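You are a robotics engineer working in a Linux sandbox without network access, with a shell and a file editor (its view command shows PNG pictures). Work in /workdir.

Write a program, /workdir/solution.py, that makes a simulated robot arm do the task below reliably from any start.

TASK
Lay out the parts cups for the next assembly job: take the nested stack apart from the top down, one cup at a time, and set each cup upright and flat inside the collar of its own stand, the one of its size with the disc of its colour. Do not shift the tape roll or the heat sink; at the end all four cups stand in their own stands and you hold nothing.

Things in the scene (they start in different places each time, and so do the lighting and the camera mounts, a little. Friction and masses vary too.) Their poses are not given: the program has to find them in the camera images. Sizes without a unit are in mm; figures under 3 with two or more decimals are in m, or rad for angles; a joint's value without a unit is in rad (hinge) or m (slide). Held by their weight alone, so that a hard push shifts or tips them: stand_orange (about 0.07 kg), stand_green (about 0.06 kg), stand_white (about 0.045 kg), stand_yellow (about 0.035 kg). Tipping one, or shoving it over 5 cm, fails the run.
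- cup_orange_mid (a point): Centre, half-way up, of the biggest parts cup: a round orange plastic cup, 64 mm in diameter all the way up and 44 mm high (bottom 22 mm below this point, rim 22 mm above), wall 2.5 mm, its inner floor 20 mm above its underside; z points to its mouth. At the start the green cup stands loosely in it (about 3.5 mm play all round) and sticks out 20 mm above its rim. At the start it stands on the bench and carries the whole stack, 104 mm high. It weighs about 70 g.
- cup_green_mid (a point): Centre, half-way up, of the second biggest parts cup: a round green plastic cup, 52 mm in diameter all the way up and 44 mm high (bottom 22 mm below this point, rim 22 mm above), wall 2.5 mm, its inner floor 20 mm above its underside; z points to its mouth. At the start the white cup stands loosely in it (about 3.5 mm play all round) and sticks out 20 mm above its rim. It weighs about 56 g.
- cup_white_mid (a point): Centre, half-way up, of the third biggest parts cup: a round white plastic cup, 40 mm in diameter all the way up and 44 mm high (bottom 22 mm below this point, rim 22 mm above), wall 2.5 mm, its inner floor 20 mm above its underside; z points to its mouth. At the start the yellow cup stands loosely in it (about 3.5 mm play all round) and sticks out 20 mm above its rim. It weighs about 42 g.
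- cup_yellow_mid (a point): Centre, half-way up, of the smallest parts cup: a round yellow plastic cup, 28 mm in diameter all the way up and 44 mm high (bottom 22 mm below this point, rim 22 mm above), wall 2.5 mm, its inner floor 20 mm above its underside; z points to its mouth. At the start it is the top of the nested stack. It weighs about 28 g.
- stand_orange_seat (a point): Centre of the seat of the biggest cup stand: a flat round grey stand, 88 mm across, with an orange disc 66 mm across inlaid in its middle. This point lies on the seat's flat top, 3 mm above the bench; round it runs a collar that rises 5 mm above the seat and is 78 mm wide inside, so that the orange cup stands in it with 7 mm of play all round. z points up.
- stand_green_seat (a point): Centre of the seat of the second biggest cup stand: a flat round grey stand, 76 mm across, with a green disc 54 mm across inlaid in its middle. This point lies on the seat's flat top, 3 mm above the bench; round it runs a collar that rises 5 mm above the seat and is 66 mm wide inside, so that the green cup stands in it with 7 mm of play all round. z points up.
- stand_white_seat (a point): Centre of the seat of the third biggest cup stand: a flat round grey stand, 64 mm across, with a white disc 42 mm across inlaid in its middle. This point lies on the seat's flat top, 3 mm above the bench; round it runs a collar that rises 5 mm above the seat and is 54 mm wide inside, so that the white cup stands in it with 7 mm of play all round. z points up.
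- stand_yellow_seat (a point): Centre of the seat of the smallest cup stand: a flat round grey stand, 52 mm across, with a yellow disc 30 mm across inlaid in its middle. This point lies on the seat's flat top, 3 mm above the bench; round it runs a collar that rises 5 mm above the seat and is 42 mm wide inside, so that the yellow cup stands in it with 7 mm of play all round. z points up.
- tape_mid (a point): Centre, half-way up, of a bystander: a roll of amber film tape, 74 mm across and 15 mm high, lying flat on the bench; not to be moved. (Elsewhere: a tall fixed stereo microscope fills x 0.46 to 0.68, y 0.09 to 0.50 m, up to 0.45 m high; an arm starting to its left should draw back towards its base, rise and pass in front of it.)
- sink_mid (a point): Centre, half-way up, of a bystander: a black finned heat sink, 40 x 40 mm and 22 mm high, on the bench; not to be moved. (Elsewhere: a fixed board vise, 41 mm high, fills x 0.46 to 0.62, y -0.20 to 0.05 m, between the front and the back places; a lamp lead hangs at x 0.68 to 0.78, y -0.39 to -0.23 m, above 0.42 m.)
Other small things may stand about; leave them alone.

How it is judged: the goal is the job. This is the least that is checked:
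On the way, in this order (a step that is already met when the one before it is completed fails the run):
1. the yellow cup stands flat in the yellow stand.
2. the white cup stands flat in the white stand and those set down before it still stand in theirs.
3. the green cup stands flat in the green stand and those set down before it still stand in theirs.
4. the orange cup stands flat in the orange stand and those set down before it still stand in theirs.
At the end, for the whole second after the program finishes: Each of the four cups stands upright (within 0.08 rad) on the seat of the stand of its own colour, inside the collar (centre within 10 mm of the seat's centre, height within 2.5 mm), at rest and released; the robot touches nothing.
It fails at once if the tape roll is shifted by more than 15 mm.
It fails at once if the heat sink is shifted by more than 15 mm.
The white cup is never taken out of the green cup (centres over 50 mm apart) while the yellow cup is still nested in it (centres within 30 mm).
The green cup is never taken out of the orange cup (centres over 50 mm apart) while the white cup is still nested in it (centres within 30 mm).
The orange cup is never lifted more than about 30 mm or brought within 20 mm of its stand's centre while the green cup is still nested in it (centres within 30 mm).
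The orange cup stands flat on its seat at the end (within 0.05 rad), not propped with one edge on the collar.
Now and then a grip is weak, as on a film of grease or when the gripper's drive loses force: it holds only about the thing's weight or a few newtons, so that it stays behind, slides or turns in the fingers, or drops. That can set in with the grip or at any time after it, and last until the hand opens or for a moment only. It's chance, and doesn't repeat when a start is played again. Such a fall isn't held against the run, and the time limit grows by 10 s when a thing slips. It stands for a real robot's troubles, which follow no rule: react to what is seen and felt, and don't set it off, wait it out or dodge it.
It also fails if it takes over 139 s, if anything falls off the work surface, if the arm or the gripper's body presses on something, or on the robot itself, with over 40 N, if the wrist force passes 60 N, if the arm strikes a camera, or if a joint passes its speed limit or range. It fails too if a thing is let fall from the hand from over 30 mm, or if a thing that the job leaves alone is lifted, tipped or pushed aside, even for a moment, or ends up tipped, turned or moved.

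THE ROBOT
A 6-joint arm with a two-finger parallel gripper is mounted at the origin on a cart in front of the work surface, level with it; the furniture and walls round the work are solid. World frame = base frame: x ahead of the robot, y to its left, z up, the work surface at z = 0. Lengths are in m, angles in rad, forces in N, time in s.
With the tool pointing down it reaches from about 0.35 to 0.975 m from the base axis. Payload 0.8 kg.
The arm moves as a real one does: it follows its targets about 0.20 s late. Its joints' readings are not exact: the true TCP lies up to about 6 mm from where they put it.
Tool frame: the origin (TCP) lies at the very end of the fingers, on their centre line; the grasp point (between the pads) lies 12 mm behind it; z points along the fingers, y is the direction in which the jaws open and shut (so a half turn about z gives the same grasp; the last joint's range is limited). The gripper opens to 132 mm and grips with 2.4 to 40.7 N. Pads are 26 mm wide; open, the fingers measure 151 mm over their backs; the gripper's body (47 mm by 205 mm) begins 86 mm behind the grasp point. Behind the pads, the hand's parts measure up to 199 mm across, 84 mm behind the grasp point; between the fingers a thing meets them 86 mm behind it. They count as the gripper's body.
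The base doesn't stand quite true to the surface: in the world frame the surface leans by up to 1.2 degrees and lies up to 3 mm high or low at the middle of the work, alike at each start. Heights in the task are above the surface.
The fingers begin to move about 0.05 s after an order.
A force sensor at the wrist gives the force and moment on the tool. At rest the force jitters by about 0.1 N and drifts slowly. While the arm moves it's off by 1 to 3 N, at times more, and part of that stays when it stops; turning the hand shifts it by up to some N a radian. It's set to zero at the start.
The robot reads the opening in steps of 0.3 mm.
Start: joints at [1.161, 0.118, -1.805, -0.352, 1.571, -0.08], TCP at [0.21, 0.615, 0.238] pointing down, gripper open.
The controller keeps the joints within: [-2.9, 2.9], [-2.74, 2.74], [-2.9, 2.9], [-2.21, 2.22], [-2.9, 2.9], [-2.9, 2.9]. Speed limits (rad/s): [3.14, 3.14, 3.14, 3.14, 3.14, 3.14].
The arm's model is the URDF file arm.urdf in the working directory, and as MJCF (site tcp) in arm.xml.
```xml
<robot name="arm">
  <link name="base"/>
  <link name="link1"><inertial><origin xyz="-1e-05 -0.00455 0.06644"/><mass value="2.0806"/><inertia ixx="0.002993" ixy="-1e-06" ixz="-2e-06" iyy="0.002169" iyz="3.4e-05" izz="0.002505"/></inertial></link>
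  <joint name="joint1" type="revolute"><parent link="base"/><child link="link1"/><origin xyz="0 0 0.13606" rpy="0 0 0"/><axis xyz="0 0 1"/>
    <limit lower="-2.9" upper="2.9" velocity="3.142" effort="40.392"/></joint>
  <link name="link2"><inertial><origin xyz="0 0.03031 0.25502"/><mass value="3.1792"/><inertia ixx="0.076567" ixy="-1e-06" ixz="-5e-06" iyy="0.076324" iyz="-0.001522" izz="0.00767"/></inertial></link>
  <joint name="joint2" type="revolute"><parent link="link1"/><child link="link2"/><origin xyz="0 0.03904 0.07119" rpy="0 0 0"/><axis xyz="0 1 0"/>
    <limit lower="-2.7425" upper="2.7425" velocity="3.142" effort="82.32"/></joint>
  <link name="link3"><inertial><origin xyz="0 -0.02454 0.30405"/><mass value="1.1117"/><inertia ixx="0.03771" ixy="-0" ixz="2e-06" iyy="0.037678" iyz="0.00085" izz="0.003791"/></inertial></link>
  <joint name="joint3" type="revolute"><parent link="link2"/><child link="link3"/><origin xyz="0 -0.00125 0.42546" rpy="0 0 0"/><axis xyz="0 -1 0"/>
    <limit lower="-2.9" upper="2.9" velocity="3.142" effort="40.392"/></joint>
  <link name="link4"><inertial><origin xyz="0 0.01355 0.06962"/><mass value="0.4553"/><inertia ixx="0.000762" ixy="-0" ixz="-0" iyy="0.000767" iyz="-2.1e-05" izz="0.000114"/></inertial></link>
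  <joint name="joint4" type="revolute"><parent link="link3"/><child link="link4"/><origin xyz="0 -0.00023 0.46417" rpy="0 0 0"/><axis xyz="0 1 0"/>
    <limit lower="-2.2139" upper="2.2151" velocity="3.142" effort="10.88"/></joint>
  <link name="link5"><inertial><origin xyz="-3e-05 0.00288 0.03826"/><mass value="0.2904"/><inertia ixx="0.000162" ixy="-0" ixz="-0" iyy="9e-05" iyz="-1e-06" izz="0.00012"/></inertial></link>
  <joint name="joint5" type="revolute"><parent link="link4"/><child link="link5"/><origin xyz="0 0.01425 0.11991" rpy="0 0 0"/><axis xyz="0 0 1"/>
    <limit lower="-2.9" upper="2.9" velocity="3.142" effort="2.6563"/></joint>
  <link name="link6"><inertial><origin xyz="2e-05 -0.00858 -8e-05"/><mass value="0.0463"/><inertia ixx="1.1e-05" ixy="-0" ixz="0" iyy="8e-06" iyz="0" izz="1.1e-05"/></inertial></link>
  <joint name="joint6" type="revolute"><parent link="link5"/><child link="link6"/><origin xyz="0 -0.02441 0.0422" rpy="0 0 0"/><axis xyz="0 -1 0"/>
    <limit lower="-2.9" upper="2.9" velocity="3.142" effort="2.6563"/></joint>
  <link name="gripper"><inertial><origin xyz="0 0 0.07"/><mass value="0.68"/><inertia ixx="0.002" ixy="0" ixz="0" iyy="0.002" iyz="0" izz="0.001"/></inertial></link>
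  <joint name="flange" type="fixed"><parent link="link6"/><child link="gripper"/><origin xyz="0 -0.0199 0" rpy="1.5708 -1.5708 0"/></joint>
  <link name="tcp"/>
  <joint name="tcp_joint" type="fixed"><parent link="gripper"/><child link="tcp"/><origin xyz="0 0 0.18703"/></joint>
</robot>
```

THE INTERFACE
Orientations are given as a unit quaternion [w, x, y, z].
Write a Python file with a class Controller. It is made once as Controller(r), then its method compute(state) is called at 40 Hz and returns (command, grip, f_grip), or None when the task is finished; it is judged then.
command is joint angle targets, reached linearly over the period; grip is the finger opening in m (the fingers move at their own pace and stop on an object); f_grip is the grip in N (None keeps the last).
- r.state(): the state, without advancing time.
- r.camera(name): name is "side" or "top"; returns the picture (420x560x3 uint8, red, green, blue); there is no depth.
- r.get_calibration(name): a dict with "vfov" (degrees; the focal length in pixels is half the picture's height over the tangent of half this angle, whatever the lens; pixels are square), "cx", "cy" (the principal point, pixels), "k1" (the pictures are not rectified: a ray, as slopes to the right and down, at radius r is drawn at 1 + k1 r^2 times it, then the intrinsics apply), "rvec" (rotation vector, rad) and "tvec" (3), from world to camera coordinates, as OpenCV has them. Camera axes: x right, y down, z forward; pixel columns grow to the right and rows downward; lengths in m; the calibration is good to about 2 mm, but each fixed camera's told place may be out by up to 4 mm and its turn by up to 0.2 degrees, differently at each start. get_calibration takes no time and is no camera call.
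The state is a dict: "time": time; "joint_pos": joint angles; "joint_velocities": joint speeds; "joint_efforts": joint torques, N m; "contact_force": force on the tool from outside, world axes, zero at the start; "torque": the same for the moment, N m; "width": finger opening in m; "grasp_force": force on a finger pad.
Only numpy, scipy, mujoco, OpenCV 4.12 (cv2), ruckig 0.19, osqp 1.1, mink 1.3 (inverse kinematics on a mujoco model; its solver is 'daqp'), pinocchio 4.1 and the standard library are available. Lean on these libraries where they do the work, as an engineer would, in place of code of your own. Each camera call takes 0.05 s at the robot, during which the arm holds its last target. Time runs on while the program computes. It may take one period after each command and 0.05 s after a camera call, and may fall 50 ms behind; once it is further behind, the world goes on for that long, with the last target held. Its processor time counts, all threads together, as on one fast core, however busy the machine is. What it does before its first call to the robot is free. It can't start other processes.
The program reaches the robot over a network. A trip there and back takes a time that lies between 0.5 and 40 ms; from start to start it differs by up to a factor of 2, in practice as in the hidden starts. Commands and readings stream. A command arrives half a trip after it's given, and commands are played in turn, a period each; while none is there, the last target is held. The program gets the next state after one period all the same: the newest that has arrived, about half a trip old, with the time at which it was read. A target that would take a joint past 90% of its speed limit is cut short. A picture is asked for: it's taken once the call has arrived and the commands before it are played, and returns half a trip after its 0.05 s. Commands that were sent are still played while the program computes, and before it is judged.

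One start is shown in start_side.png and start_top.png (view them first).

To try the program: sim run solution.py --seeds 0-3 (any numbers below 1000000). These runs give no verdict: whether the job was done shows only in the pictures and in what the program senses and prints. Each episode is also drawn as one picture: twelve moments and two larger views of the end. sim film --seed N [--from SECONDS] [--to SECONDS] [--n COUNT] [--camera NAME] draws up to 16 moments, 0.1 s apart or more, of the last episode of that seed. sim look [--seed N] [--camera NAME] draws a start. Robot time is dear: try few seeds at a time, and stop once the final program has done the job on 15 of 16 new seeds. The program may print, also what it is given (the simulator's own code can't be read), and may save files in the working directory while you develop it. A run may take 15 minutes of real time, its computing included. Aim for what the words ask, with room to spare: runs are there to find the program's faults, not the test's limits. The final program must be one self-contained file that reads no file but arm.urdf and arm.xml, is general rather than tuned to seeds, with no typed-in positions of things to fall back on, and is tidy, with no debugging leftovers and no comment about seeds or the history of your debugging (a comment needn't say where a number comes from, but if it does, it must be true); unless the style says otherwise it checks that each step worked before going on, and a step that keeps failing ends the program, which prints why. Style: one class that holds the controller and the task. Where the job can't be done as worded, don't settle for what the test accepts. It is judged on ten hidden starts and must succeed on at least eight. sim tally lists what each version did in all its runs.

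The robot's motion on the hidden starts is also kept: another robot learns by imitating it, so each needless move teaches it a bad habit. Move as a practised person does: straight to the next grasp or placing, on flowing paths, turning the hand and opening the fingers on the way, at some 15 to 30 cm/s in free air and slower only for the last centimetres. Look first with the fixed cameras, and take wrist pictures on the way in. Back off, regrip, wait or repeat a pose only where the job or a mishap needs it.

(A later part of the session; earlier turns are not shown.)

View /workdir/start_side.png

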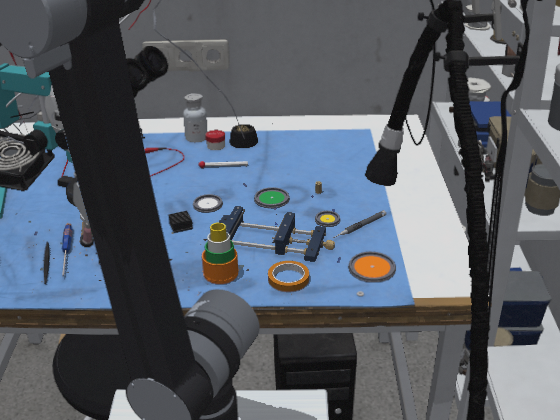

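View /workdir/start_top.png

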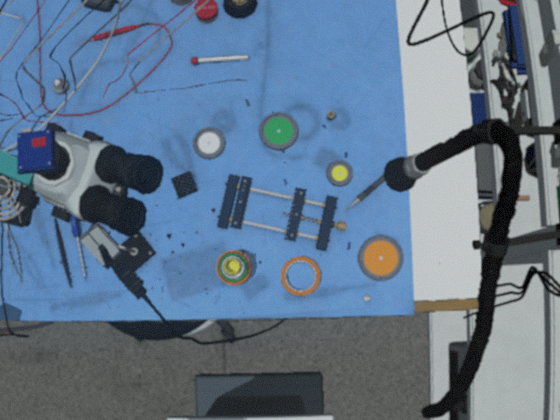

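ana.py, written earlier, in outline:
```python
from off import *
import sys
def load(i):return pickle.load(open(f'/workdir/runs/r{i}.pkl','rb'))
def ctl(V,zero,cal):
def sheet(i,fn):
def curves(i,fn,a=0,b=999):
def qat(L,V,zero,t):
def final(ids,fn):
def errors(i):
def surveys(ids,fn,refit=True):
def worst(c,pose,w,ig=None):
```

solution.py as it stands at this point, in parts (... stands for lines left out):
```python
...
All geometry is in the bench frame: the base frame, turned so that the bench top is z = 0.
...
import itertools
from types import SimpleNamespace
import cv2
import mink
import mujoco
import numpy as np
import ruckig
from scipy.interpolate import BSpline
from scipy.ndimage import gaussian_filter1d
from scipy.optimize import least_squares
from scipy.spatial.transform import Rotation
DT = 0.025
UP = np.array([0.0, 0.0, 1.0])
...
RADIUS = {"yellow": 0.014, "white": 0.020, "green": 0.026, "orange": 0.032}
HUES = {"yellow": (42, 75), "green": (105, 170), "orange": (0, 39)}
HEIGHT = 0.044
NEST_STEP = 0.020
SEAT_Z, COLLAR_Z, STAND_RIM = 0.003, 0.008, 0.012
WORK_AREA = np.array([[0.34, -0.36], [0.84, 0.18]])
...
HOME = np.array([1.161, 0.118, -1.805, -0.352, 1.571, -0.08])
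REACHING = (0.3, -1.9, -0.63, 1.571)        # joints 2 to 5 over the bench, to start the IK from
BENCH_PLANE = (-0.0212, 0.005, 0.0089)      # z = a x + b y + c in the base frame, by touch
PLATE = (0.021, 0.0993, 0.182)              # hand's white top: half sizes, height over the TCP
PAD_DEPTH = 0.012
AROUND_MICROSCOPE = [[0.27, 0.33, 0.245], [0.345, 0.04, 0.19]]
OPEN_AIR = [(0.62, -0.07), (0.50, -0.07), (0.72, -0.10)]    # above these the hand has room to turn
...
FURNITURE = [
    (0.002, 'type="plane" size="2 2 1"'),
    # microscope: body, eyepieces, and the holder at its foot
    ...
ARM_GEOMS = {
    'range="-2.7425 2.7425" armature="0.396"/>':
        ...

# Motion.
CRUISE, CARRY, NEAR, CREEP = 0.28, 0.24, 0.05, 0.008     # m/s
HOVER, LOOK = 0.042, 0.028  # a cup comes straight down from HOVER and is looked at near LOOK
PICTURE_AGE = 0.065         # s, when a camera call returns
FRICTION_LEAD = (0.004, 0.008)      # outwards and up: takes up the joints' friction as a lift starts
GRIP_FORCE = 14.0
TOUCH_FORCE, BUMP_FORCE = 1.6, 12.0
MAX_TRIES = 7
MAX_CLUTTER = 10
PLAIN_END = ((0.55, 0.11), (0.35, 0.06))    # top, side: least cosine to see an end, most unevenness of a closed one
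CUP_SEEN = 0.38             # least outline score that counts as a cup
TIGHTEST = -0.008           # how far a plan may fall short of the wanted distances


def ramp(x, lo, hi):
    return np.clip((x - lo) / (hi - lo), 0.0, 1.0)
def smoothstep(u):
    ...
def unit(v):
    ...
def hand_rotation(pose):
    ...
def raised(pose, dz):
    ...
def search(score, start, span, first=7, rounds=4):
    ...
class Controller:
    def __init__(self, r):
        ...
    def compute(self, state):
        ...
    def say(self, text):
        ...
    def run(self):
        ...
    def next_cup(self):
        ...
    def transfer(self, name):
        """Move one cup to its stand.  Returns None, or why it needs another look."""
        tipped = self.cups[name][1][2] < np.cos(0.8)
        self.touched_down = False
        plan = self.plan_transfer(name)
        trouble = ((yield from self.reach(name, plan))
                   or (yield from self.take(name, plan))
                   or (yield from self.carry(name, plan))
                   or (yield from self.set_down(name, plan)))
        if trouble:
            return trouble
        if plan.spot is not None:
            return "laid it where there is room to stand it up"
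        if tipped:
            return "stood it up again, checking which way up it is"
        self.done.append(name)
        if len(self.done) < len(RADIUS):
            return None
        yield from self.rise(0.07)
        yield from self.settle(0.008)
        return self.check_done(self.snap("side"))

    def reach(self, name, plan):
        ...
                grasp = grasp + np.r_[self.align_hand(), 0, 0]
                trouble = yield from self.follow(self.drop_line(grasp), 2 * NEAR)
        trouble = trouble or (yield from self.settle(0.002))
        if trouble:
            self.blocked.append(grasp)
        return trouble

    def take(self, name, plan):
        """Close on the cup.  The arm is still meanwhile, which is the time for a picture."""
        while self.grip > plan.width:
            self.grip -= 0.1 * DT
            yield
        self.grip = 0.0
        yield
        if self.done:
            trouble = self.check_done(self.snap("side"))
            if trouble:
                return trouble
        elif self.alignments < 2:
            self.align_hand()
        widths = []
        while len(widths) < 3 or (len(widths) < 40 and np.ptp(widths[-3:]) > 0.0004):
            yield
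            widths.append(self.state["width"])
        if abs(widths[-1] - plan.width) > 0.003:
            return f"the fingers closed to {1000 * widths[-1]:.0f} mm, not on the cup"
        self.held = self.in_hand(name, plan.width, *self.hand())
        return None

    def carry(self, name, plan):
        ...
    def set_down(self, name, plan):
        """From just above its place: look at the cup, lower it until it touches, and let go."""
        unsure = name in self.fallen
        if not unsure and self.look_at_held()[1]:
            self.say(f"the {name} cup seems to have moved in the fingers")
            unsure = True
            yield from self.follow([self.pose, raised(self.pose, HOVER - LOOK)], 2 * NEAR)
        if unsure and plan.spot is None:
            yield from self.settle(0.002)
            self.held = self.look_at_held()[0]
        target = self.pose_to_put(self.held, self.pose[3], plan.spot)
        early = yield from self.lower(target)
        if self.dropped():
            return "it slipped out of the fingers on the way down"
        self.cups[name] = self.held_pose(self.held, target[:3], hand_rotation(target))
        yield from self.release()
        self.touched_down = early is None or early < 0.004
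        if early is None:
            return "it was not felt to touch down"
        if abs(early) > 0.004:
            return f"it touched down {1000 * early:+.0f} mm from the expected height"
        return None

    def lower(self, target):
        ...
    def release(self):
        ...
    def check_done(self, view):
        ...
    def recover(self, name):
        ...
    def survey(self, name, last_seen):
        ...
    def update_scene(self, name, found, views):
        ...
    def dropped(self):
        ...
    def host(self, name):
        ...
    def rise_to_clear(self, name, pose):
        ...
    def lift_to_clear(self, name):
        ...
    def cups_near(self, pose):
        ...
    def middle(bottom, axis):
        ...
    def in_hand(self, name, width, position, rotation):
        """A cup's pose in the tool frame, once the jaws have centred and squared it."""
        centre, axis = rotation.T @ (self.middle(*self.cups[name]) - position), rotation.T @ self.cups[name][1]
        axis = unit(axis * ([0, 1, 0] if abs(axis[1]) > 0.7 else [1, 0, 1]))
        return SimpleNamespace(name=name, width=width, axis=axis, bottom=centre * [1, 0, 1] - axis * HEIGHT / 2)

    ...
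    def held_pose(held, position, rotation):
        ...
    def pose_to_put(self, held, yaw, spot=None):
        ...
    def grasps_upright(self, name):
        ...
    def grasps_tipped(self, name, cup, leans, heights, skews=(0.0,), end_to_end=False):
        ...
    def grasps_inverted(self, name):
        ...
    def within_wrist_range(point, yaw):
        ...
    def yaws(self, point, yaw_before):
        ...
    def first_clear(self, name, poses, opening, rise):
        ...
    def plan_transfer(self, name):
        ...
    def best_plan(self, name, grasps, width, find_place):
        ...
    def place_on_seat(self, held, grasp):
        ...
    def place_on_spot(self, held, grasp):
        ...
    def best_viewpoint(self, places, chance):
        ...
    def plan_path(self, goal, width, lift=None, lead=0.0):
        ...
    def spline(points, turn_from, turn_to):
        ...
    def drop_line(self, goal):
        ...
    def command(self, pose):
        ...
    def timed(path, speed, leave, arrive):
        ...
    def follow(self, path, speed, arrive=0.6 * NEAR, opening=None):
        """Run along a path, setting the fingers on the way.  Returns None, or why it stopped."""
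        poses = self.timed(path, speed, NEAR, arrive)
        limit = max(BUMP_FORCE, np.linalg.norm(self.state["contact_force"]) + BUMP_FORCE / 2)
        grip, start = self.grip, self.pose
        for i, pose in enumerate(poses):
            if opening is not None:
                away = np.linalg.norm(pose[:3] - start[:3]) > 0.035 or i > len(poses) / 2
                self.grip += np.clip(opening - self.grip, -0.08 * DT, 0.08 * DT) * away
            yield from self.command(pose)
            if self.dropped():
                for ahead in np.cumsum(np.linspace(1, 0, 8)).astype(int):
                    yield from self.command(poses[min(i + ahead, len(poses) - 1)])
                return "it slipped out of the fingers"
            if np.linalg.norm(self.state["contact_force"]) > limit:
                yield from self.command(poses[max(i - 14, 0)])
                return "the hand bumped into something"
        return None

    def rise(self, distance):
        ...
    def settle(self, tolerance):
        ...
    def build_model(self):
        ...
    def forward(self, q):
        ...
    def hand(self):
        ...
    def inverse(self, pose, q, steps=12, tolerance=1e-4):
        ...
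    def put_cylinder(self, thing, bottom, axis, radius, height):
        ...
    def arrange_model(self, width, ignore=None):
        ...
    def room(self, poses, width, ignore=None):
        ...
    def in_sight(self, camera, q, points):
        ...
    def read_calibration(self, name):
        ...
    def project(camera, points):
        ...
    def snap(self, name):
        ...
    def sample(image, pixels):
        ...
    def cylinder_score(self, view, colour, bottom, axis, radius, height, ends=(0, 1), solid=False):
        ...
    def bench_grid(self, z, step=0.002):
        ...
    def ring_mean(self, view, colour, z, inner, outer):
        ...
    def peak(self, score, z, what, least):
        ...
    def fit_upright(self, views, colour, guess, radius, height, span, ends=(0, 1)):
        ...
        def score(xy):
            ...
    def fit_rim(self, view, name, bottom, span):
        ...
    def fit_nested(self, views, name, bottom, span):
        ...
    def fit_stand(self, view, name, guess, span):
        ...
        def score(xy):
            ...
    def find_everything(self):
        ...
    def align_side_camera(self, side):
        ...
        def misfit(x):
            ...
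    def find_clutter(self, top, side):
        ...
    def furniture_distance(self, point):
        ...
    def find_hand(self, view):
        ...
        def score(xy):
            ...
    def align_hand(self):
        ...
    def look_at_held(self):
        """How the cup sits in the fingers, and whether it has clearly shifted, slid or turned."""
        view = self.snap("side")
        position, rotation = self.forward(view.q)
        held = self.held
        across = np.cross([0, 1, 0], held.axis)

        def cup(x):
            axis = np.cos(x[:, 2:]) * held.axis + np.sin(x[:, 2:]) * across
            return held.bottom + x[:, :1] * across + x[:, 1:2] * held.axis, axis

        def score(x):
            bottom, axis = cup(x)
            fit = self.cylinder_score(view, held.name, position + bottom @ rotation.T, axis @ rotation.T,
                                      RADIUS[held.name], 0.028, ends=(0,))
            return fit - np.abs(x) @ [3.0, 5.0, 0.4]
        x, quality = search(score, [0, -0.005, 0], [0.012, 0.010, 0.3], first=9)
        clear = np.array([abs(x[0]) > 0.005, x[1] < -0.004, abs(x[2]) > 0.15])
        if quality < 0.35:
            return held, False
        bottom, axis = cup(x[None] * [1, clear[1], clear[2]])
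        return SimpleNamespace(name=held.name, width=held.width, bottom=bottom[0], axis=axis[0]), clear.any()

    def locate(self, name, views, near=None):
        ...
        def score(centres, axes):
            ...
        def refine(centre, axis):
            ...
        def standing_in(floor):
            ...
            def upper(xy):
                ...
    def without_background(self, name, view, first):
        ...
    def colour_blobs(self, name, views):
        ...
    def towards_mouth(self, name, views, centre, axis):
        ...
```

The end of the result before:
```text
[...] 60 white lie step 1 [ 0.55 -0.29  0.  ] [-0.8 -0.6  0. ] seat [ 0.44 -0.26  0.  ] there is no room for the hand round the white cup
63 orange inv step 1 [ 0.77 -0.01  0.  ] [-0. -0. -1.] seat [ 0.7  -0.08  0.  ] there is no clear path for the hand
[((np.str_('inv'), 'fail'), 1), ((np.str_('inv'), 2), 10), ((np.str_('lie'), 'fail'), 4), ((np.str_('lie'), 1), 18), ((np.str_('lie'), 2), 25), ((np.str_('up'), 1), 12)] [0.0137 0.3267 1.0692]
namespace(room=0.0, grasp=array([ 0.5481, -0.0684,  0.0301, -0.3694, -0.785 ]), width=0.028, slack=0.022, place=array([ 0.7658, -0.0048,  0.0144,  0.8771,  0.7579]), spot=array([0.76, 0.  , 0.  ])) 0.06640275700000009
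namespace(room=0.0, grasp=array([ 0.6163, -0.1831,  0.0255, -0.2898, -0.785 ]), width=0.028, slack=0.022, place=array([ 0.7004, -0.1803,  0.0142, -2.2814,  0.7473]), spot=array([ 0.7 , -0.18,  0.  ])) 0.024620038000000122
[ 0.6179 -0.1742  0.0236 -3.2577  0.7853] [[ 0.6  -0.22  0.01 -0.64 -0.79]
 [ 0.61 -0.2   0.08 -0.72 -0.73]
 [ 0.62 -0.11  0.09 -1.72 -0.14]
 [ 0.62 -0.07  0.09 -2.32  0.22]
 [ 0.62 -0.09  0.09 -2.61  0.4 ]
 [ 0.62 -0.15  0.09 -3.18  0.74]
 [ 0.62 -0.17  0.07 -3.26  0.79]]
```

```bash
cd /workdir; python - <<'E'
from ana import *
import glob
n=0
for f in sorted(glob.glob('runs/r*.pkl')):
    i=int(f[6:-4]);L=load(i)[0];seg=[]
    for l in L+[(None,)*5]:
        if l[4]:seg.append(l)
        elif seg:
            n+=1;g=np.array([s[0]['grasp_force'] for s in seg]);w=np.array([s[0]['width'] for s in seg]);k=np.argmax(w>w[0]+.001) or len(w)
            if g[:max(k-2,1)].min()<12 or np.ptp(w[:k])>.0012:print(i,seg[0][4],round(seg[0][0]['time'],1),g[:k][::6].round(0),(w[:k][::12]*1e3).round(1))
            seg=[]
print(n)
E
sim tally
```

```text
1480 green 25.4 [14. 14. 14. 14. 14. 14. 14. 14. 14. 14. 14. 14. 14. 14. 14. 14. 14. 14. 14. 14. 14. 14. 14. 14. 14. 14. 14. 14. 14. 14. 14. 14. 14. 14. 14. 14. 14. 14. 14.
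 14. 14. 14. 14. 14. 14. 14. 14. 14.] [52.1 52.1 52.1 52.1 52.1 50.6 50.6 50.6 50.6 50.6 50.6 50.6 50.6 50.6 50.6 50.6 50.6 50.6 50.6 50.6 50.6 50.6 50.6 50.6]
1480 orange 36.0 [14. 14. 14. 14. 14. 14. 14. 14. 14. 14. 14. 14. 14. 14. 14. 14. 14. 14. 14. 14. 14. 14. 14. 14. 14. 14. 14. 14. 14. 14. 14. 14. 14. 14. 14. 14. 14. 14. 14.
 14. 14. 14. 14. 14. 14. 14. 14. 14.] [64.5 64.5 63.  63.  63.  63.  63.  63.  63.  63.  63.  63.  63.  63.  63.  63.  63.  63.  63.  63.  63.  63.  63.  63. ]
1711 white 12.9 [14.  3.  2. 14. 14. 14. 14. 14. 14. 14. 14. 14. 14. 14. 14. 14. 14. 14. 14. 14. 14. 14. 14. 14. 14. 14. 14.] [40.  39.1 38.8 38.8 38.8 38.8 38.8 38.8 38.8 38.8 38.8 38.8 38.8 38.8]
1748 orange 25.3 [14. 14. 14. 14. 14. 14. 14. 14. 14. 14. 14. 14. 14. 14. 14. 14. 14. 14. 14. 14. 14. 14.] [64.5 64.5 64.5 64.5 64.5 62.4 62.4 62.4 62.4 62.4 62.4]
1866 white 31.6 [14. 14. 14. 14. 14. 14. 14. 14. 14. 14. 14. 14. 14. 14. 14. 14. 14. 14. 14. 14. 14. 14. 14. 14. 14. 14. 14. 14. 14. 14. 14. 14. 14. 14.] [40.3 40.3 40.3 38.8 38.8 38.8 38.8 38.8 38.8 38.8 38.8 38.8 38.8 38.8 38.8 38.8 38.8]
1866 white 57.6 [14.  1.  1.  1. 14. 14. 14. 14. 14. 14. 14. 14. 14. 14. 14. 14. 14. 14. 14. 14. 14. 14. 14. 14. 14. 14. 14. 14. 14. 14. 14. 14. 14. 14.] [40.3 39.1 38.8 38.8 38.8 38.8 38.8 38.8 38.8 38.8 38.8 38.8 38.8 38.8 38.8 38.8 38.8]
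2085 yellow 5.9 [14. 14. 14. 14. 14. 14. 14. 14. 14. 14. 14. 14. 14. 14.] [27.6 27.6 26.7 26.7 26.7 26.7 26.7]
2085 yellow 14.3 [14. 10.  1.  0. 14. 14. 14. 14. 14. 14. 14. 14. 14. 14. 14. 14. 14. 14. 14. 14. 14. 14. 14. 14. 14. 14. 14. 14. 14. 14. 14.] [27.9 27.  26.7 26.7 26.7 26.7 26.7 26.7 26.7 26.7 26.7 26.7 26.7 26.7 26.7 26.7]
2086 yellow 5.3 [14.  6.  3.  3.  3.  3. 14. 14. 14. 14. 14. 14.] [27.9 26.7 26.7 26.7 26.7 26.7]
91
version 1, grab.py: 2 runs, on seeds 0-1; peak wrist force 0 N, highest fall 0 mm, largest shift of a thing to be left alone 0 mm
version 2, grab.py: 10 runs, on seeds 2-11; peak wrist force 0 N, highest fall 0 mm, largest shift of a thing to be left alone 0 mm
version 3, probe.py: 1 runs, on seeds 0; peak wrist force 33 N, highest fall 0 mm, largest shift of a thing to be left alone 0 mm
version 4, dev.py: 3 runs, on seeds 0-2; peak wrist force 5 N, highest fall 0 mm, largest shift of a thing to be left alone 0 mm
version 5, dev.py: 6 runs, on seeds 2-7; peak wrist force 3 N, highest fall 0 mm, largest shift of a thing to be left alone 0 mm
version 6, devi.py: 4 runs, on seeds 8-11; peak wrist force 7 N, highest fall 66 mm, largest shift of a thing to be left alone 0 mm
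version 7, devi.py: 4 runs, on seeds 10-13; peak wrist force 32 N, highest fall 67 mm, largest shift of a thing to be left alone 0 mm
version 8, devi.py: 4 runs, on seeds 13-16; peak wrist force 2 N, highest fall 95 mm, largest shift of a thing to be left alone 0 mm
The program as it stands hasn't run.
```

```bash
cd /workdir; python - <<'E'
exec(open('patch.py').read())
rep('''        trouble = ((yield from self.reach(name, plan))
                   or (yield from self.take(name, plan))
                   or (yield from self.carry(name, plan))
                   or (yield from self.set_down(name, plan)))
        if trouble:''','''        trouble = (yield from self.reach(name, plan)) or (yield from self.take_across(name, plan))
        if trouble == SLACK_GRIP:
            self.say(f"{name} cup: {trouble}, gripping again")
            trouble = (yield from self.settle(0.002)) or (yield from self.take_across(name, plan))
        trouble = trouble or (yield from self.set_down(name, plan))
        if trouble:''')
rep('''    def take(self, name, plan):''','''    def take_across(self, name, plan):
        return (yield from self.take(name, plan)) or (yield from self.carry(name, plan))

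    def take(self, name, plan):''')
rep('''            if self.dropped():
                for ahead''','''            not_yet_lifted = self.held and np.linalg.norm(self.hand()[0] - start[:3]) < 0.004
            slack = slack + 1 if not_yet_lifted and self.state["grasp_force"] < SLACK_FORCE else 0
            if slack >= 3 and np.linalg.norm(start[:3] - self.held.taken_at) < 0.005:
                yield from self.command(start)
                yield from self.release()
                return SLACK_GRIP
            if self.dropped():
                for ahead''')
rep("        grip, start = self.grip, self.pose\n","        start, slack = self.pose, 0\n")
rep("SimpleNamespace(name=name, width=width, axis=axis, bottom=centre * [1, 0, 1] - axis * HEIGHT / 2)","SimpleNamespace(name=name, width=width, taken_at=position,\n                               axis=axis, bottom=centre * [1, 0, 1] - axis * HEIGHT / 2)")
rep("SimpleNamespace(name=held.name, width=held.width, bottom=bottom[0], axis=axis[0])",'SimpleNamespace(**{**vars(held), "bottom": bottom[0], "axis": axis[0]})')
rep("TOUCH_FORCE, BUMP_FORCE = 1.6, 12.0\n",'TOUCH_FORCE, BUMP_FORCE = 1.6, 12.0\nSLACK_FORCE = 1.5           # a pad force below this cannot be trusted to carry a cup\nSLACK_GRIP = "the grip went slack before lift-off"\n')
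open('solution.py','w').write(s)
E
cat solution.py
```

```text
"""Take a nested stack of four cups apart and stand each cup in the stand of its colour.

All geometry is in the bench frame: the base frame, turned so that the bench top is z = 0.
A hand pose is [x, y, z, yaw, lean]: the TCP, the heading of the jaw axis, and a turn about
that axis (0 = fingers straight down).  A cup pose is (centre of its underside, unit axis).
"""
import itertools
from types import SimpleNamespace

import cv2
import mink
import mujoco
import numpy as np
import ruckig
from scipy.interpolate import BSpline
from scipy.ndimage import gaussian_filter1d
from scipy.optimize import least_squares
from scipy.spatial.transform import Rotation

DT = 0.025
UP = np.array([0.0, 0.0, 1.0])

# The job: cup radii, from the top of the stack down.
RADIUS = {"yellow": 0.014, "white": 0.020, "green": 0.026, "orange": 0.032}
HUES = {"yellow": (42, 75), "green": (105, 170), "orange": (0, 39)}
HEIGHT = 0.044
NEST_STEP = 0.020
SEAT_Z, COLLAR_Z, STAND_RIM = 0.003, 0.008, 0.012
WORK_AREA = np.array([[0.34, -0.36], [0.84, 0.18]])

# The robot and its cell.
HOME = np.array([1.161, 0.118, -1.805, -0.352, 1.571, -0.08])
REACHING = (0.3, -1.9, -0.63, 1.571)        # joints 2 to 5 over the bench, to start the IK from
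BENCH_PLANE = (-0.0212, 0.005, 0.0089)      # z = a x + b y + c in the base frame, by touch
PLATE = (0.021, 0.0993, 0.182)              # hand's white top: half sizes, height over the TCP
PAD_DEPTH = 0.012
AROUND_MICROSCOPE = [[0.27, 0.33, 0.245], [0.345, 0.04, 0.19]]
OPEN_AIR = [(0.62, -0.07), (0.50, -0.07), (0.72, -0.10)]    # above these the hand has room to turn

# Fixed furniture to keep away from: (wanted distance, MJCF geom attributes).
FURNITURE = [
    (0.002, 'type="plane" size="2 2 1"'),
    # microscope: body, eyepieces, and the holder at its foot
    (0.025, 'type="box" pos=".57 .345 .225" size=".11 .155 .225"'),
    (0.022, 'type="capsule" fromto=".560 .122 .365 .578 .175 .33" size=".026"'),
    (0.022, 'type="capsule" fromto=".502 .147 .365 .520 .200 .33" size=".026"'),
    (0.015, 'type="box" pos=".44 .235 .06" size=".06 .07 .06"'),
    # vise: four jaws, two rods and the screw
    (0.007, 'type="box" pos=".561 .026 .011" size=".052 .010 .011" euler="0 0 -.22"'),
    (0.007, 'type="box" pos=".558 .002 .021" size=".050 .010 .021" euler="0 0 -.22"'),
    (0.007, 'type="box" pos=".533 -.099 .021" size=".050 .010 .021" euler="0 0 -.22"'),
    (0.007, 'type="box" pos=".516 -.156 .012" size=".052 .010 .012" euler="0 0 -.22"'),
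    (0.004, 'type="capsule" fromto=".587 -.010 .010 .551 -.155 .010" size=".004"'),
    (0.004, 'type="capsule" fromto=".524 .005 .010 .488 -.140 .010" size=".004"'),
    (0.004, 'type="capsule" fromto=".535 -.080 .012 .510 -.183 .012" size=".008"'),
    # scriber lying beside the vise
    (0.003, 'type="capsule" fromto=".552 -.212 .004 .600 -.280 .004" size=".004"'),
    # fume nozzle and its hose, lamp lead, shelves
    (0.020, 'type="capsule" fromto=".586 -.284 .125 .587 -.288 .14" size=".031"'),
    (0.020, 'type="capsule" fromto=".587 -.288 .14 .594 -.325 .31" size=".019"'),
    (0.020, 'type="capsule" fromto=".594 -.325 .31 .600 -.370 .43" size=".022"'),
    (0.020, 'type="capsule" fromto=".590 -.385 .45 .440 -.367 .40" size=".028"'),
    (0.020, 'type="capsule" fromto=".440 -.367 .40 .190 -.375 .13" size=".020"'),
    (0.020, 'type="box" pos=".73 -.31 .62" size=".05 .08 .2"'),
    (0.020, 'type="box" pos=".70 -.62 .40" size=".40 .2 .4"'),
]

# Outline of the arm and hand, keyed by the line of arm.xml that it follows.
ARM_GEOMS = {
    'range="-2.7425 2.7425" armature="0.396"/>':
        '<geom class="arm" type="capsule" fromto="0 .035 .05 0 .035 .425" size=".05"/>'
        '<geom class="arm" type="cylinder" fromto="0 -.05 .425 0 .13 .425" size=".06"/>',
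    'range="-2.9 2.9" armature="0.128"/>':
        '<geom class="arm" type="capsule" fromto="0 -.022 0 0 -.022 .44" size=".028"/>'
        '<geom class="arm" type="cylinder" fromto="0 .024 .464 0 -.075 .464" size=".032"/>',
    'range="-2.2139 2.2151" armature="0.0216"/>':
        '<geom class="arm" type="capsule" fromto="0 .014 .04 0 .014 .14" size=".023"/>',
    '<site name="tcp" pos="0 0 0.18703"/>':
        '<geom class="arm" type="cylinder" fromto="0 0 -.09 0 0 0" size=".026"/>'
        '<geom class="arm" type="box" pos="0 0 .046" size=".0235 .1025 .043"/>'
        + "".join(f'<geom class="arm" name="tip{s}" type="box" pos="0 {s} .177" size=".013 .005 .01"/>'
                  f'<geom class="arm" name="shank{s}" type="box" pos="0 {s} .157" size=".013 .0075 .01"/>'
                  f'<geom class="arm" name="root{s}" type="box" pos="0 {s} .118" size=".013 .012 .029"/>'
                  for s in (-1, 1))
        + '<geom class="arm" name="held" type="cylinder" pos="0 0 1" euler=".1 .2 .3" size=".032 .022"/>',
}

# Motion.
CRUISE, CARRY, NEAR, CREEP = 0.28, 0.24, 0.05, 0.008     # m/s
HOVER, LOOK = 0.042, 0.028  # a cup comes straight down from HOVER and is looked at near LOOK
PICTURE_AGE = 0.065         # s, when a camera call returns
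FRICTION_LEAD = (0.004, 0.008)      # outwards and up: takes up the joints' friction as a lift starts
GRIP_FORCE = 14.0
TOUCH_FORCE, BUMP_FORCE = 1.6, 12.0
SLACK_FORCE = 1.5           # a pad force below this cannot be trusted to carry a cup
SLACK_GRIP = "the grip went slack before lift-off"
MAX_TRIES = 7
MAX_CLUTTER = 10
PLAIN_END = ((0.55, 0.11), (0.35, 0.06))    # top, side: least cosine to see an end, most unevenness of a closed one
CUP_SEEN = 0.38             # least outline score that counts as a cup
TIGHTEST = -0.008           # how far a plan may fall short of the wanted distances


def ramp(x, lo, hi):
    return np.clip((x - lo) / (hi - lo), 0.0, 1.0)


def smoothstep(u):
    return u * u * (3 - 2 * u)


def unit(v):
    return v / (np.linalg.norm(v, axis=-1, keepdims=True) + 1e-12)


def hand_rotation(pose):
    """Tool axes of a hand pose."""
    down = np.array([[0.0, 1, 0], [1, 0, 0], [0, 0, -1]])
    return Rotation.from_euler("ZX", pose[3:]).as_matrix() @ down


def raised(pose, dz):
    return pose + np.array([0, 0, dz, 0, 0])


def search(score, start, span, first=7, rounds=4):
    """Maximise a vectorised score on ever finer grids; returns the best point and its score."""
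    best, span, n = np.array(start, float), np.array(span, float), first
    for _ in range(rounds):
        grid = best + span * np.array(list(itertools.product(np.linspace(-1, 1, n), repeat=len(span))))
        values = score(grid)
        best = grid[values.argmax()]
        span, n = span * 1.6 / (n - 1), min(n, 5)
    return best, values.max()


class Controller:
    def __init__(self, r):
        self.r = r
        self.tilt = Rotation.align_vectors([UP], [unit(np.array([-BENCH_PLANE[0], -BENCH_PLANE[1], 1]))])[0]
        self.origin = np.array([0, 0, -BENCH_PLANE[2]])
        self.build_model()
        self.cameras = {name: self.read_calibration(name) for name in ("top", "side")}
        self.state = r.state()
        self.zero = self.state["joint_pos"] - HOME      # the readings' error, known at the start pose
        self.q = HOME.copy()
        position, rotation = self.forward(self.q)
        self.pose = np.r_[position, np.arctan2(rotation[1, 1], rotation[0, 1]), 0.0]
        self.grip = self.state["width"]
        self.cups, self.seats, self.clutter = {}, {}, []
        self.held = None
        self.done = []
        self.blocked = []           # grasp poses that the hand could not get to
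        self.fallen = set()         # cups that have had to be searched for
        self.touched_down = False   # the last cup was let go no higher than its seat
        self.stack_start = None
        self.first_views = []       # the two pictures of the untouched scene
        self.alignments = 0         # how often the cameras have been tied to the hand
        self.script = self.run()

    def compute(self, state):
        self.state = state
        try:
            next(self.script)
        except StopIteration:
            return None
        except RuntimeError as error:
            print(f"Giving up at {state['time']:.1f} s: {error}")
            return None
        return self.q + self.zero, self.grip, GRIP_FORCE

    def say(self, text):
        print(f"{self.state['time']:5.1f} s  {text}")

    # ------------------------------------------------------------------ the task

    def run(self):
        self.find_everything()
        tries = dict.fromkeys(RADIUS, 0)
        while len(self.done) < len(RADIUS):
            name = self.next_cup()
            tries[name] += 1
            if tries[name] > MAX_TRIES:
                raise RuntimeError(f"the {name} cup is not in its stand after {MAX_TRIES} tries")
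            trouble = yield from self.transfer(name)
            if trouble:
                self.say(f"{name} cup: {trouble}")
                yield from self.recover(self.next_cup())
            else:
                self.say(f"the {name} cup is set down")
        self.say("all four cups are in their stands")

    def next_cup(self):
        return next(name for name in RADIUS if name not in self.done)

    def transfer(self, name):
        """Move one cup to its stand.  Returns None, or why it needs another look."""
        tipped = self.cups[name][1][2] < np.cos(0.8)
        self.touched_down = False
        plan = self.plan_transfer(name)
        trouble = (yield from self.reach(name, plan)) or (yield from self.take_across(name, plan))
        if trouble == SLACK_GRIP:
            self.say(f"{name} cup: {trouble}, gripping again")
            trouble = (yield from self.settle(0.002)) or (yield from self.take_across(name, plan))
        trouble = trouble or (yield from self.set_down(name, plan))
        if trouble:
            return trouble
        if plan.spot is not None:
            return "laid it where there is room to stand it up"
        if tipped:
            return "stood it up again, checking which way up it is"
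        self.done.append(name)
        if len(self.done) < len(RADIUS):
            return None
        yield from self.rise(0.07)
        yield from self.settle(0.008)
        return self.check_done(self.snap("side"))

    def reach(self, name, plan):
        """Bring the open fingers round a cup."""
        grasp, opening = plan.grasp, plan.width + plan.slack
        above = raised(grasp, self.rise_to_clear(name, grasp))
        if self.alignments:
            path = np.vstack([self.plan_path(above, opening), grasp])
            arrive = 0.2 * NEAR if name in self.fallen else 0.6 * NEAR
            trouble = yield from self.follow(path, CRUISE, arrive, opening)
        else:
            path = np.vstack([self.plan_path(raised(above, 0.02), opening), above])
            trouble = yield from self.follow(path, CRUISE, 2 * NEAR, opening + 0.01)
            if not trouble:
                grasp = grasp + np.r_[self.align_hand(), 0, 0]
                trouble = yield from self.follow(self.drop_line(grasp), 2 * NEAR)
        trouble = trouble or (yield from self.settle(0.002))
        if trouble:
            self.blocked.append(grasp)
        return trouble

    def take_across(self, name, plan):
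        return (yield from self.take(name, plan)) or (yield from self.carry(name, plan))

    def take(self, name, plan):
        """Close on the cup.  The arm is still meanwhile, which is the time for a picture."""
        while self.grip > plan.width:
            self.grip -= 0.1 * DT
            yield
        self.grip = 0.0
        yield
        if self.done:
            trouble = self.check_done(self.snap("side"))
            if trouble:
                return trouble
        elif self.alignments < 2:
            self.align_hand()
        widths = []
        while len(widths) < 3 or (len(widths) < 40 and np.ptp(widths[-3:]) > 0.0004):
            yield
            widths.append(self.state["width"])
        if abs(widths[-1] - plan.width) > 0.003:
            return f"the fingers closed to {1000 * widths[-1]:.0f} mm, not on the cup"
        self.held = self.in_hand(name, plan.width, *self.hand())
        return None

    def carry(self, name, plan):
        """Lift the cup clear and bring it down over its place."""
        target = self.pose_to_put(self.held, plan.place[3], plan.spot)
        lead = np.r_[FRICTION_LEAD[0] * unit(self.pose[:2]), FRICTION_LEAD[1], 0, 0]
        path = self.plan_path(raised(target, HOVER), self.state["width"], self.lift_to_clear(name), lead)
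        if name not in self.fallen:
            path = np.vstack([path, raised(target, LOOK)])
        return (yield from self.follow(path, CARRY, 1.5 * NEAR))

    def set_down(self, name, plan):
        """From just above its place: look at the cup, lower it until it touches, and let go."""
        unsure = name in self.fallen
        if not unsure and self.look_at_held()[1]:
            self.say(f"the {name} cup seems to have moved in the fingers")
            unsure = True
            yield from self.follow([self.pose, raised(self.pose, HOVER - LOOK)], 2 * NEAR)
        if unsure and plan.spot is None:
            yield from self.settle(0.002)
            self.held = self.look_at_held()[0]
        target = self.pose_to_put(self.held, self.pose[3], plan.spot)
        early = yield from self.lower(target)
        if self.dropped():
            return "it slipped out of the fingers on the way down"
        self.cups[name] = self.held_pose(self.held, target[:3], hand_rotation(target))
        yield from self.release()
        self.touched_down = early is None or early < 0.004
        if early is None:
            return "it was not felt to touch down"
        if abs(early) > 0.004:
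            return f"it touched down {1000 * early:+.0f} mm from the expected height"
        return None

    def lower(self, target):
        """Go down until the cup touches; returns how far above the target that was, or None.

        The joints' friction lets the hand wander sideways, which a trim on the command leans against.
        """
        forces, trim = [], np.zeros(2)
        line = self.timed(self.drop_line(raised(target, 0.001)), 2 * NEAR, 2 * NEAR, 1.5 * CREEP)
        creep = (raised(target, -d) for d in np.arange(-0.001, 0.005, CREEP * DT))
        for pose in itertools.chain(line, creep, [raised(target, -0.005)] * 12):
            yield from self.command(pose - np.r_[trim, 0, 0, 0])
            error = self.hand()[0] - target[:3]
            height = error[2]
            trim += 0.3 * (np.clip(0.6 * error[:2], -0.003, 0.003) * (height < 0.022) - trim)
            force = self.state["contact_force"][2]
            if height > 0.010 or len(forces) < 4:
                forces.append(force)
            noise = 1.5 * ramp(height, 0.003, 0.012)        # the reading is rougher while still fast
            if self.dropped() or force - np.median(forces[-12:]) > TOUCH_FORCE + noise:
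                yield from self.command(np.r_[self.pose[:2], target[2] + height, self.pose[3:]])
                return height
        return None

    def release(self):
< truncated lines 318-930 >
...an):
        """Where an upright cup stands, from its upper part alone."""
        found, quality = self.fit_upright([view], name, bottom + (HEIGHT - NEST_STEP) * UP, RADIUS[name],
                                          NEST_STEP, span, ends=(1,))
        return np.r_[found[:2], bottom[2]], quality

    def fit_nested(self, views, name, bottom, span):
        """Where a cup of the stack stands, from the part of it that sticks out."""
        hidden = HEIGHT - NEST_STEP - 0.002 if bottom[2] > NEST_STEP / 2 else 0.0
        found, quality = self.fit_upright(views, name, bottom + hidden * UP, RADIUS[name], HEIGHT - hidden, span)
        return np.r_[found[:2], bottom[2]], quality

    def fit_stand(self, view, name, guess, span):
        """Refine a seat's position from the stand's outline and, seen from above, its disc."""
        def score(xy):
            foot = np.c_[xy, np.zeros(len(xy))]
            fit = self.cylinder_score(view, "solid", foot, UP, RADIUS[name] + STAND_RIM - 0.002, COLLAR_Z)
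            if view.camera is self.cameras["top"]:
                disc = "bright" if name == "white" else name
                fit += self.cylinder_score(view, disc, foot + SEAT_Z * UP, UP, RADIUS[name] + 0.0016, 0.0)
            return fit
        xy, quality = search(score, guess[:2], [span, span], first=int(span / 0.0015) + 3)
        return np.r_[xy, SEAT_Z], quality

    def find_everything(self):
        """The first look: stands, stack and bystanders, and the side camera tied to the top one."""
        top, side = self.snap("top"), self.snap("side")
        self.first_views = [top, side]
        for name, radius in RADIUS.items():
            score = (self.ring_mean(top, name, SEAT_Z, 0.004, radius - 0.002)
                     * self.ring_mean(top, "solid", COLLAR_Z, radius + 0.003, radius + 0.009)
                     * self.ring_mean(top, "mat", SEAT_Z, radius + 0.015, radius + 0.021))
            guess = self.peak(score, SEAT_Z, f"the {name} stand", 0.35)
            self.seats[name] = self.fit_stand(top, name, guess, 0.004)[0]
        self.align_side_camera(side)
        levels = {name: NEST_STEP * i for i, name in enumerate(reversed(RADIUS))}
        score = (self.ring_mean(top, "yellow", levels["yellow"] + HEIGHT, 0.0, 0.012)
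                 * self.ring_mean(top, "green", levels["green"] + HEIGHT, 0.021, 0.027)
                 * self.ring_mean(top, "orange", HEIGHT, 0.027, 0.033))
        guess = self.peak(score, 0.0, "the stack of cups", 0.02)
        for name, level in levels.items():
            guess = self.fit_nested([top, side], name, np.r_[guess[:2], level], 0.003 if level else 0.006)[0]
            self.cups[name] = (guess, UP)
        self.stack_start = self.cups["orange"][0]
        self.find_clutter(top, side)

    def align_side_camera(self, side):
        """Correct the side camera's pose so that it sees the stands where the top camera does."""
        camera = side.camera
        fits = [self.fit_stand(side, name, seat, 0.027) for name, seat in self.seats.items()]
        seen = self.project(camera, np.array([seat for seat, _ in fits]))
        weights = ramp(np.array([quality for _, quality in fits]), 0.3, 0.6)[:, None] / 0.3
        seats = np.array(list(self.seats.values()))
        told = SimpleNamespace(**vars(camera))

        def misfit(x):
            camera.rotation = Rotation.from_rotvec(0.003 * x[:3]).as_matrix() @ told.rotation
            camera.centre = told.centre + 0.004 * x[3:]
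            return np.r_[((self.project(camera, seats) - seen) * weights).ravel(), x]
        misfit(least_squares(misfit, np.zeros(6), loss="soft_l1", f_scale=2.0).x)

    def find_clutter(self, top, side):
        """Whatever else lies on the mat, as cylinders to keep away from."""
        grid = self.bench_grid(0.01)
        pixels = self.project(top.camera, grid)
        bright = self.sample(top.maps["bright"], pixels)
        mask = (self.sample(top.maps["mat"], pixels) < 0.5) | (bright < 0.35 * np.median(bright))
        mask = cv2.morphologyEx(mask.astype(np.uint8), cv2.MORPH_OPEN, np.ones((3, 3), np.uint8))
        known = np.array([*self.seats.values(), self.cups["orange"][0]])
        count, labels, stats, _ = cv2.connectedComponentsWithStats(mask)
        for label in range(1, count):
            corner, size, area = stats[label, :2], stats[label, 2:4], stats[label, 4]
            if area < 16 or size.max() > 45 or corner.min() == 0 or (corner + size == mask.shape[::-1]).any():
                continue
            centre, radius = cv2.minEnclosingCircle((1000 * grid[labels == label][:, :2]).astype(np.float32))
            bottom = np.r_[centre, 0] / 1000
            if np.linalg.norm(known - bottom, axis=1).min() < 0.04 or self.furniture_distance(bottom) < 0.015:
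                continue
            column = bottom + np.outer([0.045, 0.055], UP)
            tall = radius < 30 and self.sample(side.maps["solid"], self.project(side.camera, column)).min() > 0.5
            self.clutter.append((bottom, radius / 1000, min(0.075 if tall else 0.023, 4 * radius / 1000)))

    def furniture_distance(self, point):
        spare = f"clutter_{MAX_CLUTTER - 1}"
        self.put_cylinder(spare, point, UP, 0.001, 0.02)
        self.forward(self.q)
        probe = self.model.geom(spare).id
        distance = min(mujoco.mj_geomDistance(self.model, self.data, probe, geom, 0.1, None)
                       for geom in range(1, len(FURNITURE)))
        self.put_cylinder(spare, -UP, UP, 0.001, 0.02)
        return distance

    def find_hand(self, view):
        """How far from where the joints put it the top camera sees the hand, and how clearly."""
        position, rotation = self.forward(view.q)
        half_x, half_y, height = PLATE
        outward = np.sign(rotation[:2, 1] @ position[:2])       # the forearm hides the other half
        edges = [([s * half_x, outward * y, -height], [s, 0, 0]) for s in (-1, 1) for y in np.linspace(0.055, 0.092, 6)]
        edges += [([x, outward * half_y, -height], [0, outward, 0]) for x in np.linspace(-0.014, 0.014, 10)]
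        points, directions = (np.array(part) @ rotation.T for part in zip(*edges))
        points += position
        normals = unit(self.project(view.camera, points + 1e-3 * directions) - self.project(view.camera, points))

        def score(xy):
            pixels = self.project(view.camera, points + np.c_[xy, np.zeros(len(xy))][:, None])
            inside, outside = (self.sample(view.maps["bright"], pixels + s * normals) for s in (-1.0, 1.0))
            return ((inside - outside) / (inside + outside + 0.1)).mean(-1)
        xy, quality = search(score, [0, 0], [0.014, 0.014], first=21)
        return np.r_[xy, 0], quality

    def align_hand(self):
        """Shift all that the cameras have seen into the arm's own frame; returns the shift."""
        offset, quality = self.find_hand(self.snap("top"))
        self.alignments += 1
        if quality < 0.12:
            self.say("the hand is not clear in the top picture; keeping the told calibration")
            return np.zeros(3)
        for camera in self.cameras.values():
            camera.centre = camera.centre - offset
        self.seats = {name: seat - offset for name, seat in self.seats.items()}
        self.cups = {name: (bottom - offset, axis) for name, (bottom, axis) in self.cups.items()}
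        self.clutter = [(bottom - offset, *size) for bottom, *size in self.clutter]
        return -offset

    def look_at_held(self):
        """How the cup sits in the fingers, and whether it has clearly shifted, slid or turned."""
        view = self.snap("side")
        position, rotation = self.forward(view.q)
        held = self.held
        across = np.cross([0, 1, 0], held.axis)

        def cup(x):
            axis = np.cos(x[:, 2:]) * held.axis + np.sin(x[:, 2:]) * across
            return held.bottom + x[:, :1] * across + x[:, 1:2] * held.axis, axis

        def score(x):
            bottom, axis = cup(x)
            fit = self.cylinder_score(view, held.name, position + bottom @ rotation.T, axis @ rotation.T,
                                      RADIUS[held.name], 0.028, ends=(0,))
            return fit - np.abs(x) @ [3.0, 5.0, 0.4]
        x, quality = search(score, [0, -0.005, 0], [0.012, 0.010, 0.3], first=9)
        clear = np.array([abs(x[0]) > 0.005, x[1] < -0.004, abs(x[2]) > 0.15])
        if quality < 0.35:
            return held, False
        bottom, axis = cup(x[None] * [1, clear[1], clear[2]])
        return SimpleNamespace(**{**vars(held), "bottom": bottom[0], "axis": axis[0]}), clear.any()

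    def locate(self, name, views, near=None):
        """A cup's pose, however it lies, from both pictures; None if it is not to be seen."""
        radius = RADIUS[name]
        whole_views = views
        views = [self.without_background(name, view, first) for view, first in zip(views, self.first_views)]

        def score(centres, axes):
            axes = np.broadcast_to(axes, centres.shape)
            fit = np.mean([self.cylinder_score(view, name, centres - axes * HEIGHT / 2, axes, radius, HEIGHT, solid=True)
                           for view in views], axis=0)
            lowest = centres[:, 2] - np.abs(axes[:, 2]) * HEIGHT / 2 - radius * np.hypot(axes[:, 0], axes[:, 1])
            return fit + 30 * np.minimum(lowest + 0.001, 0)

        def refine(centre, axis):
            across = np.linalg.svd(axis[None])[2][1:]
            x = np.r_[centre, 0, 0]
            for scale in (1, 1, 0.6, 0.4, 0.25):
                x, quality = search(lambda p: score(p[:, :3], unit(axis + p[:, 3:] @ across)), x,
                                    scale * np.array([0.003, 0.003, 0.003, 0.15, 0.15]), first=3, rounds=1)
            return quality, x[:3], unit(axis + x[3:] @ across)

        def standing_in(floor):
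            """Flat on its seat or in the next cup, judged by its upper part, as the rest may be hidden."""
            def upper(xy):
                base = np.c_[xy, np.full(len(xy), floor[2] + HEIGHT - NEST_STEP)]
                return sum(weight * self.cylinder_score(view, name, base, UP, radius, NEST_STEP, ends, solid=True)
                           for view, ends, weight in zip(views, ((0, 1), (1,)), (0.3, 0.7)))
            xy, quality = search(upper, floor[:2], [0.006, 0.006])
            return quality - 0.05, np.r_[xy, floor[2] + HEIGHT / 2], UP

        larger = list(RADIUS)[list(RADIUS).index(name) + 1:]
        floors = [self.seats[name]] + [self.cups[other][0] + NEST_STEP * UP for other in larger[:1]]
        fits = [standing_in(floor) for floor in floors]
        if near:
            fits.append(refine(self.middle(*near), near[1]))
        if not near or max(fit[0] for fit in fits) < CUP_SEEN:
            angles = [(0, 0)] + [(tilt, turn * 2 * np.pi / n) for tilt, n, turns in
                                 ((0.5, 6, 6), (1.05, 10, 10), (np.pi / 2, 16, 8)) for turn in range(turns)]
            axes = Rotation.from_euler("yz", angles).apply(UP)
            shifts = np.array(list(itertools.product((-0.005, 0, 0.005), repeat=3)))
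            starts = []
            for blob in self.colour_blobs(name, views):
                values = score(np.tile(blob + shifts, (len(axes), 1)), np.repeat(axes, len(shifts), axis=0))
                starts += [(row.max(), blob + shifts[row.argmax()], axis)
                           for row, axis in zip(values.reshape(len(axes), -1), axes)]
            fits += [refine(*start[1:]) for start in sorted(starts, key=lambda start: -start[0])[:5]]
        quality, centre, axis = max(fits, key=lambda fit: fit[0])
        if quality < CUP_SEEN:
            return None
        axis = self.towards_mouth(name, whole_views, centre, axis)
        return centre - axis * HEIGHT / 2, axis

    def without_background(self, name, view, first):
        """A copy of a view in which things of the cup's colour that were there all along are faint."""
        change = np.abs(cv2.GaussianBlur(view.image.astype(np.float32) - first.image, (0, 0), 0.6)).max(-1)
        weight = 0.3 + 0.7 * ramp(change, 7, 16)
        corners = self.stack_start + np.array(list(itertools.product((-0.03, 0.03), (-0.033, 0.033), (0, 0.105))))
        cv2.fillConvexPoly(weight, cv2.convexHull(self.project(view.camera, corners).astype(np.int32)), 1.0)
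        return SimpleNamespace(camera=view.camera, maps={**view.maps, name: view.maps[name] * weight})

    def colour_blobs(self, name, views):
        """The few places where both pictures show a cup-sized patch of its colour."""
        patches = []
        for view in views:
            size = 0.4 * RADIUS[name] * view.camera.focal / np.linalg.norm(view.camera.centre - self.seats[name])
            inner, outer = (cv2.GaussianBlur(view.maps[name], (0, 0), k * size) for k in (1.5, 4.0))
            patches.append(np.maximum(inner - outer, 0))
        grid = np.stack([self.bench_grid(z, step=0.004) for z in np.arange(0.014, 0.11, 0.004)])
        score = np.prod([self.sample(patch, self.project(view.camera, grid)) for patch, view in zip(patches, views)], 0)
        grid, score, blobs = grid.reshape(-1, 3), score.ravel(), []
        while len(blobs) < 5 and score.max() > 0.01:
            blobs.append(grid[score.argmax()])
            score[np.linalg.norm(grid - blobs[-1], axis=1) < 0.025] = 0
        return blobs

    def towards_mouth(self, name, views, centre, axis):
        """The axis turned to point at the open end, which is unevenly shaded where the underside is plain."""
        across = np.linalg.svd(axis[None])[2][1:]
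        angle = np.linspace(0, 2 * np.pi, 24, endpoint=False)
        circle = np.c_[np.cos(angle), np.sin(angle)] @ across
        disc = np.concatenate([share * (RADIUS[name] - 0.003) * circle for share in np.sqrt(np.linspace(0.02, 1, 8))])
        shifts = np.array(list(itertools.product(np.linspace(-1, 1, 5), repeat=2)))[:, None]
        # With no end in sight: the heavy bottom tends to lie lower, and a cup points as it was laid.
        bottom, expected = self.cups[name]
        laid_here = np.linalg.norm(self.middle(bottom, expected) - centre) < 0.03 and expected[2] < 0.5
        evidence = 0.3 * axis[2] + 0.15 * (axis @ expected) * laid_here
        for view, (least_facing, plain) in zip(views, PLAIN_END):
            facing = unit(view.camera.centre - centre) @ axis
            pixels = self.project(view.camera, centre + np.sign(facing) * axis * HEIGHT / 2 + disc) + shifts
            on_cup = self.sample(view.maps[name], pixels) > 0.5
            if abs(facing) > least_facing and on_cup.mean(axis=1).min() > 0.4:
                shade = np.where(on_cup, self.sample(view.image.astype(np.float32), pixels).mean(-1), np.nan)
                low, mid, high = np.nanpercentile(shade, [10, 50, 90], axis=1)
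                unevenness = ((high - low) / mid).min()
                evidence += facing * np.clip(np.log2(unevenness / plain + 1e-3), -1.5, 1.5)
        return axis if evidence >= 0 else -axis
```

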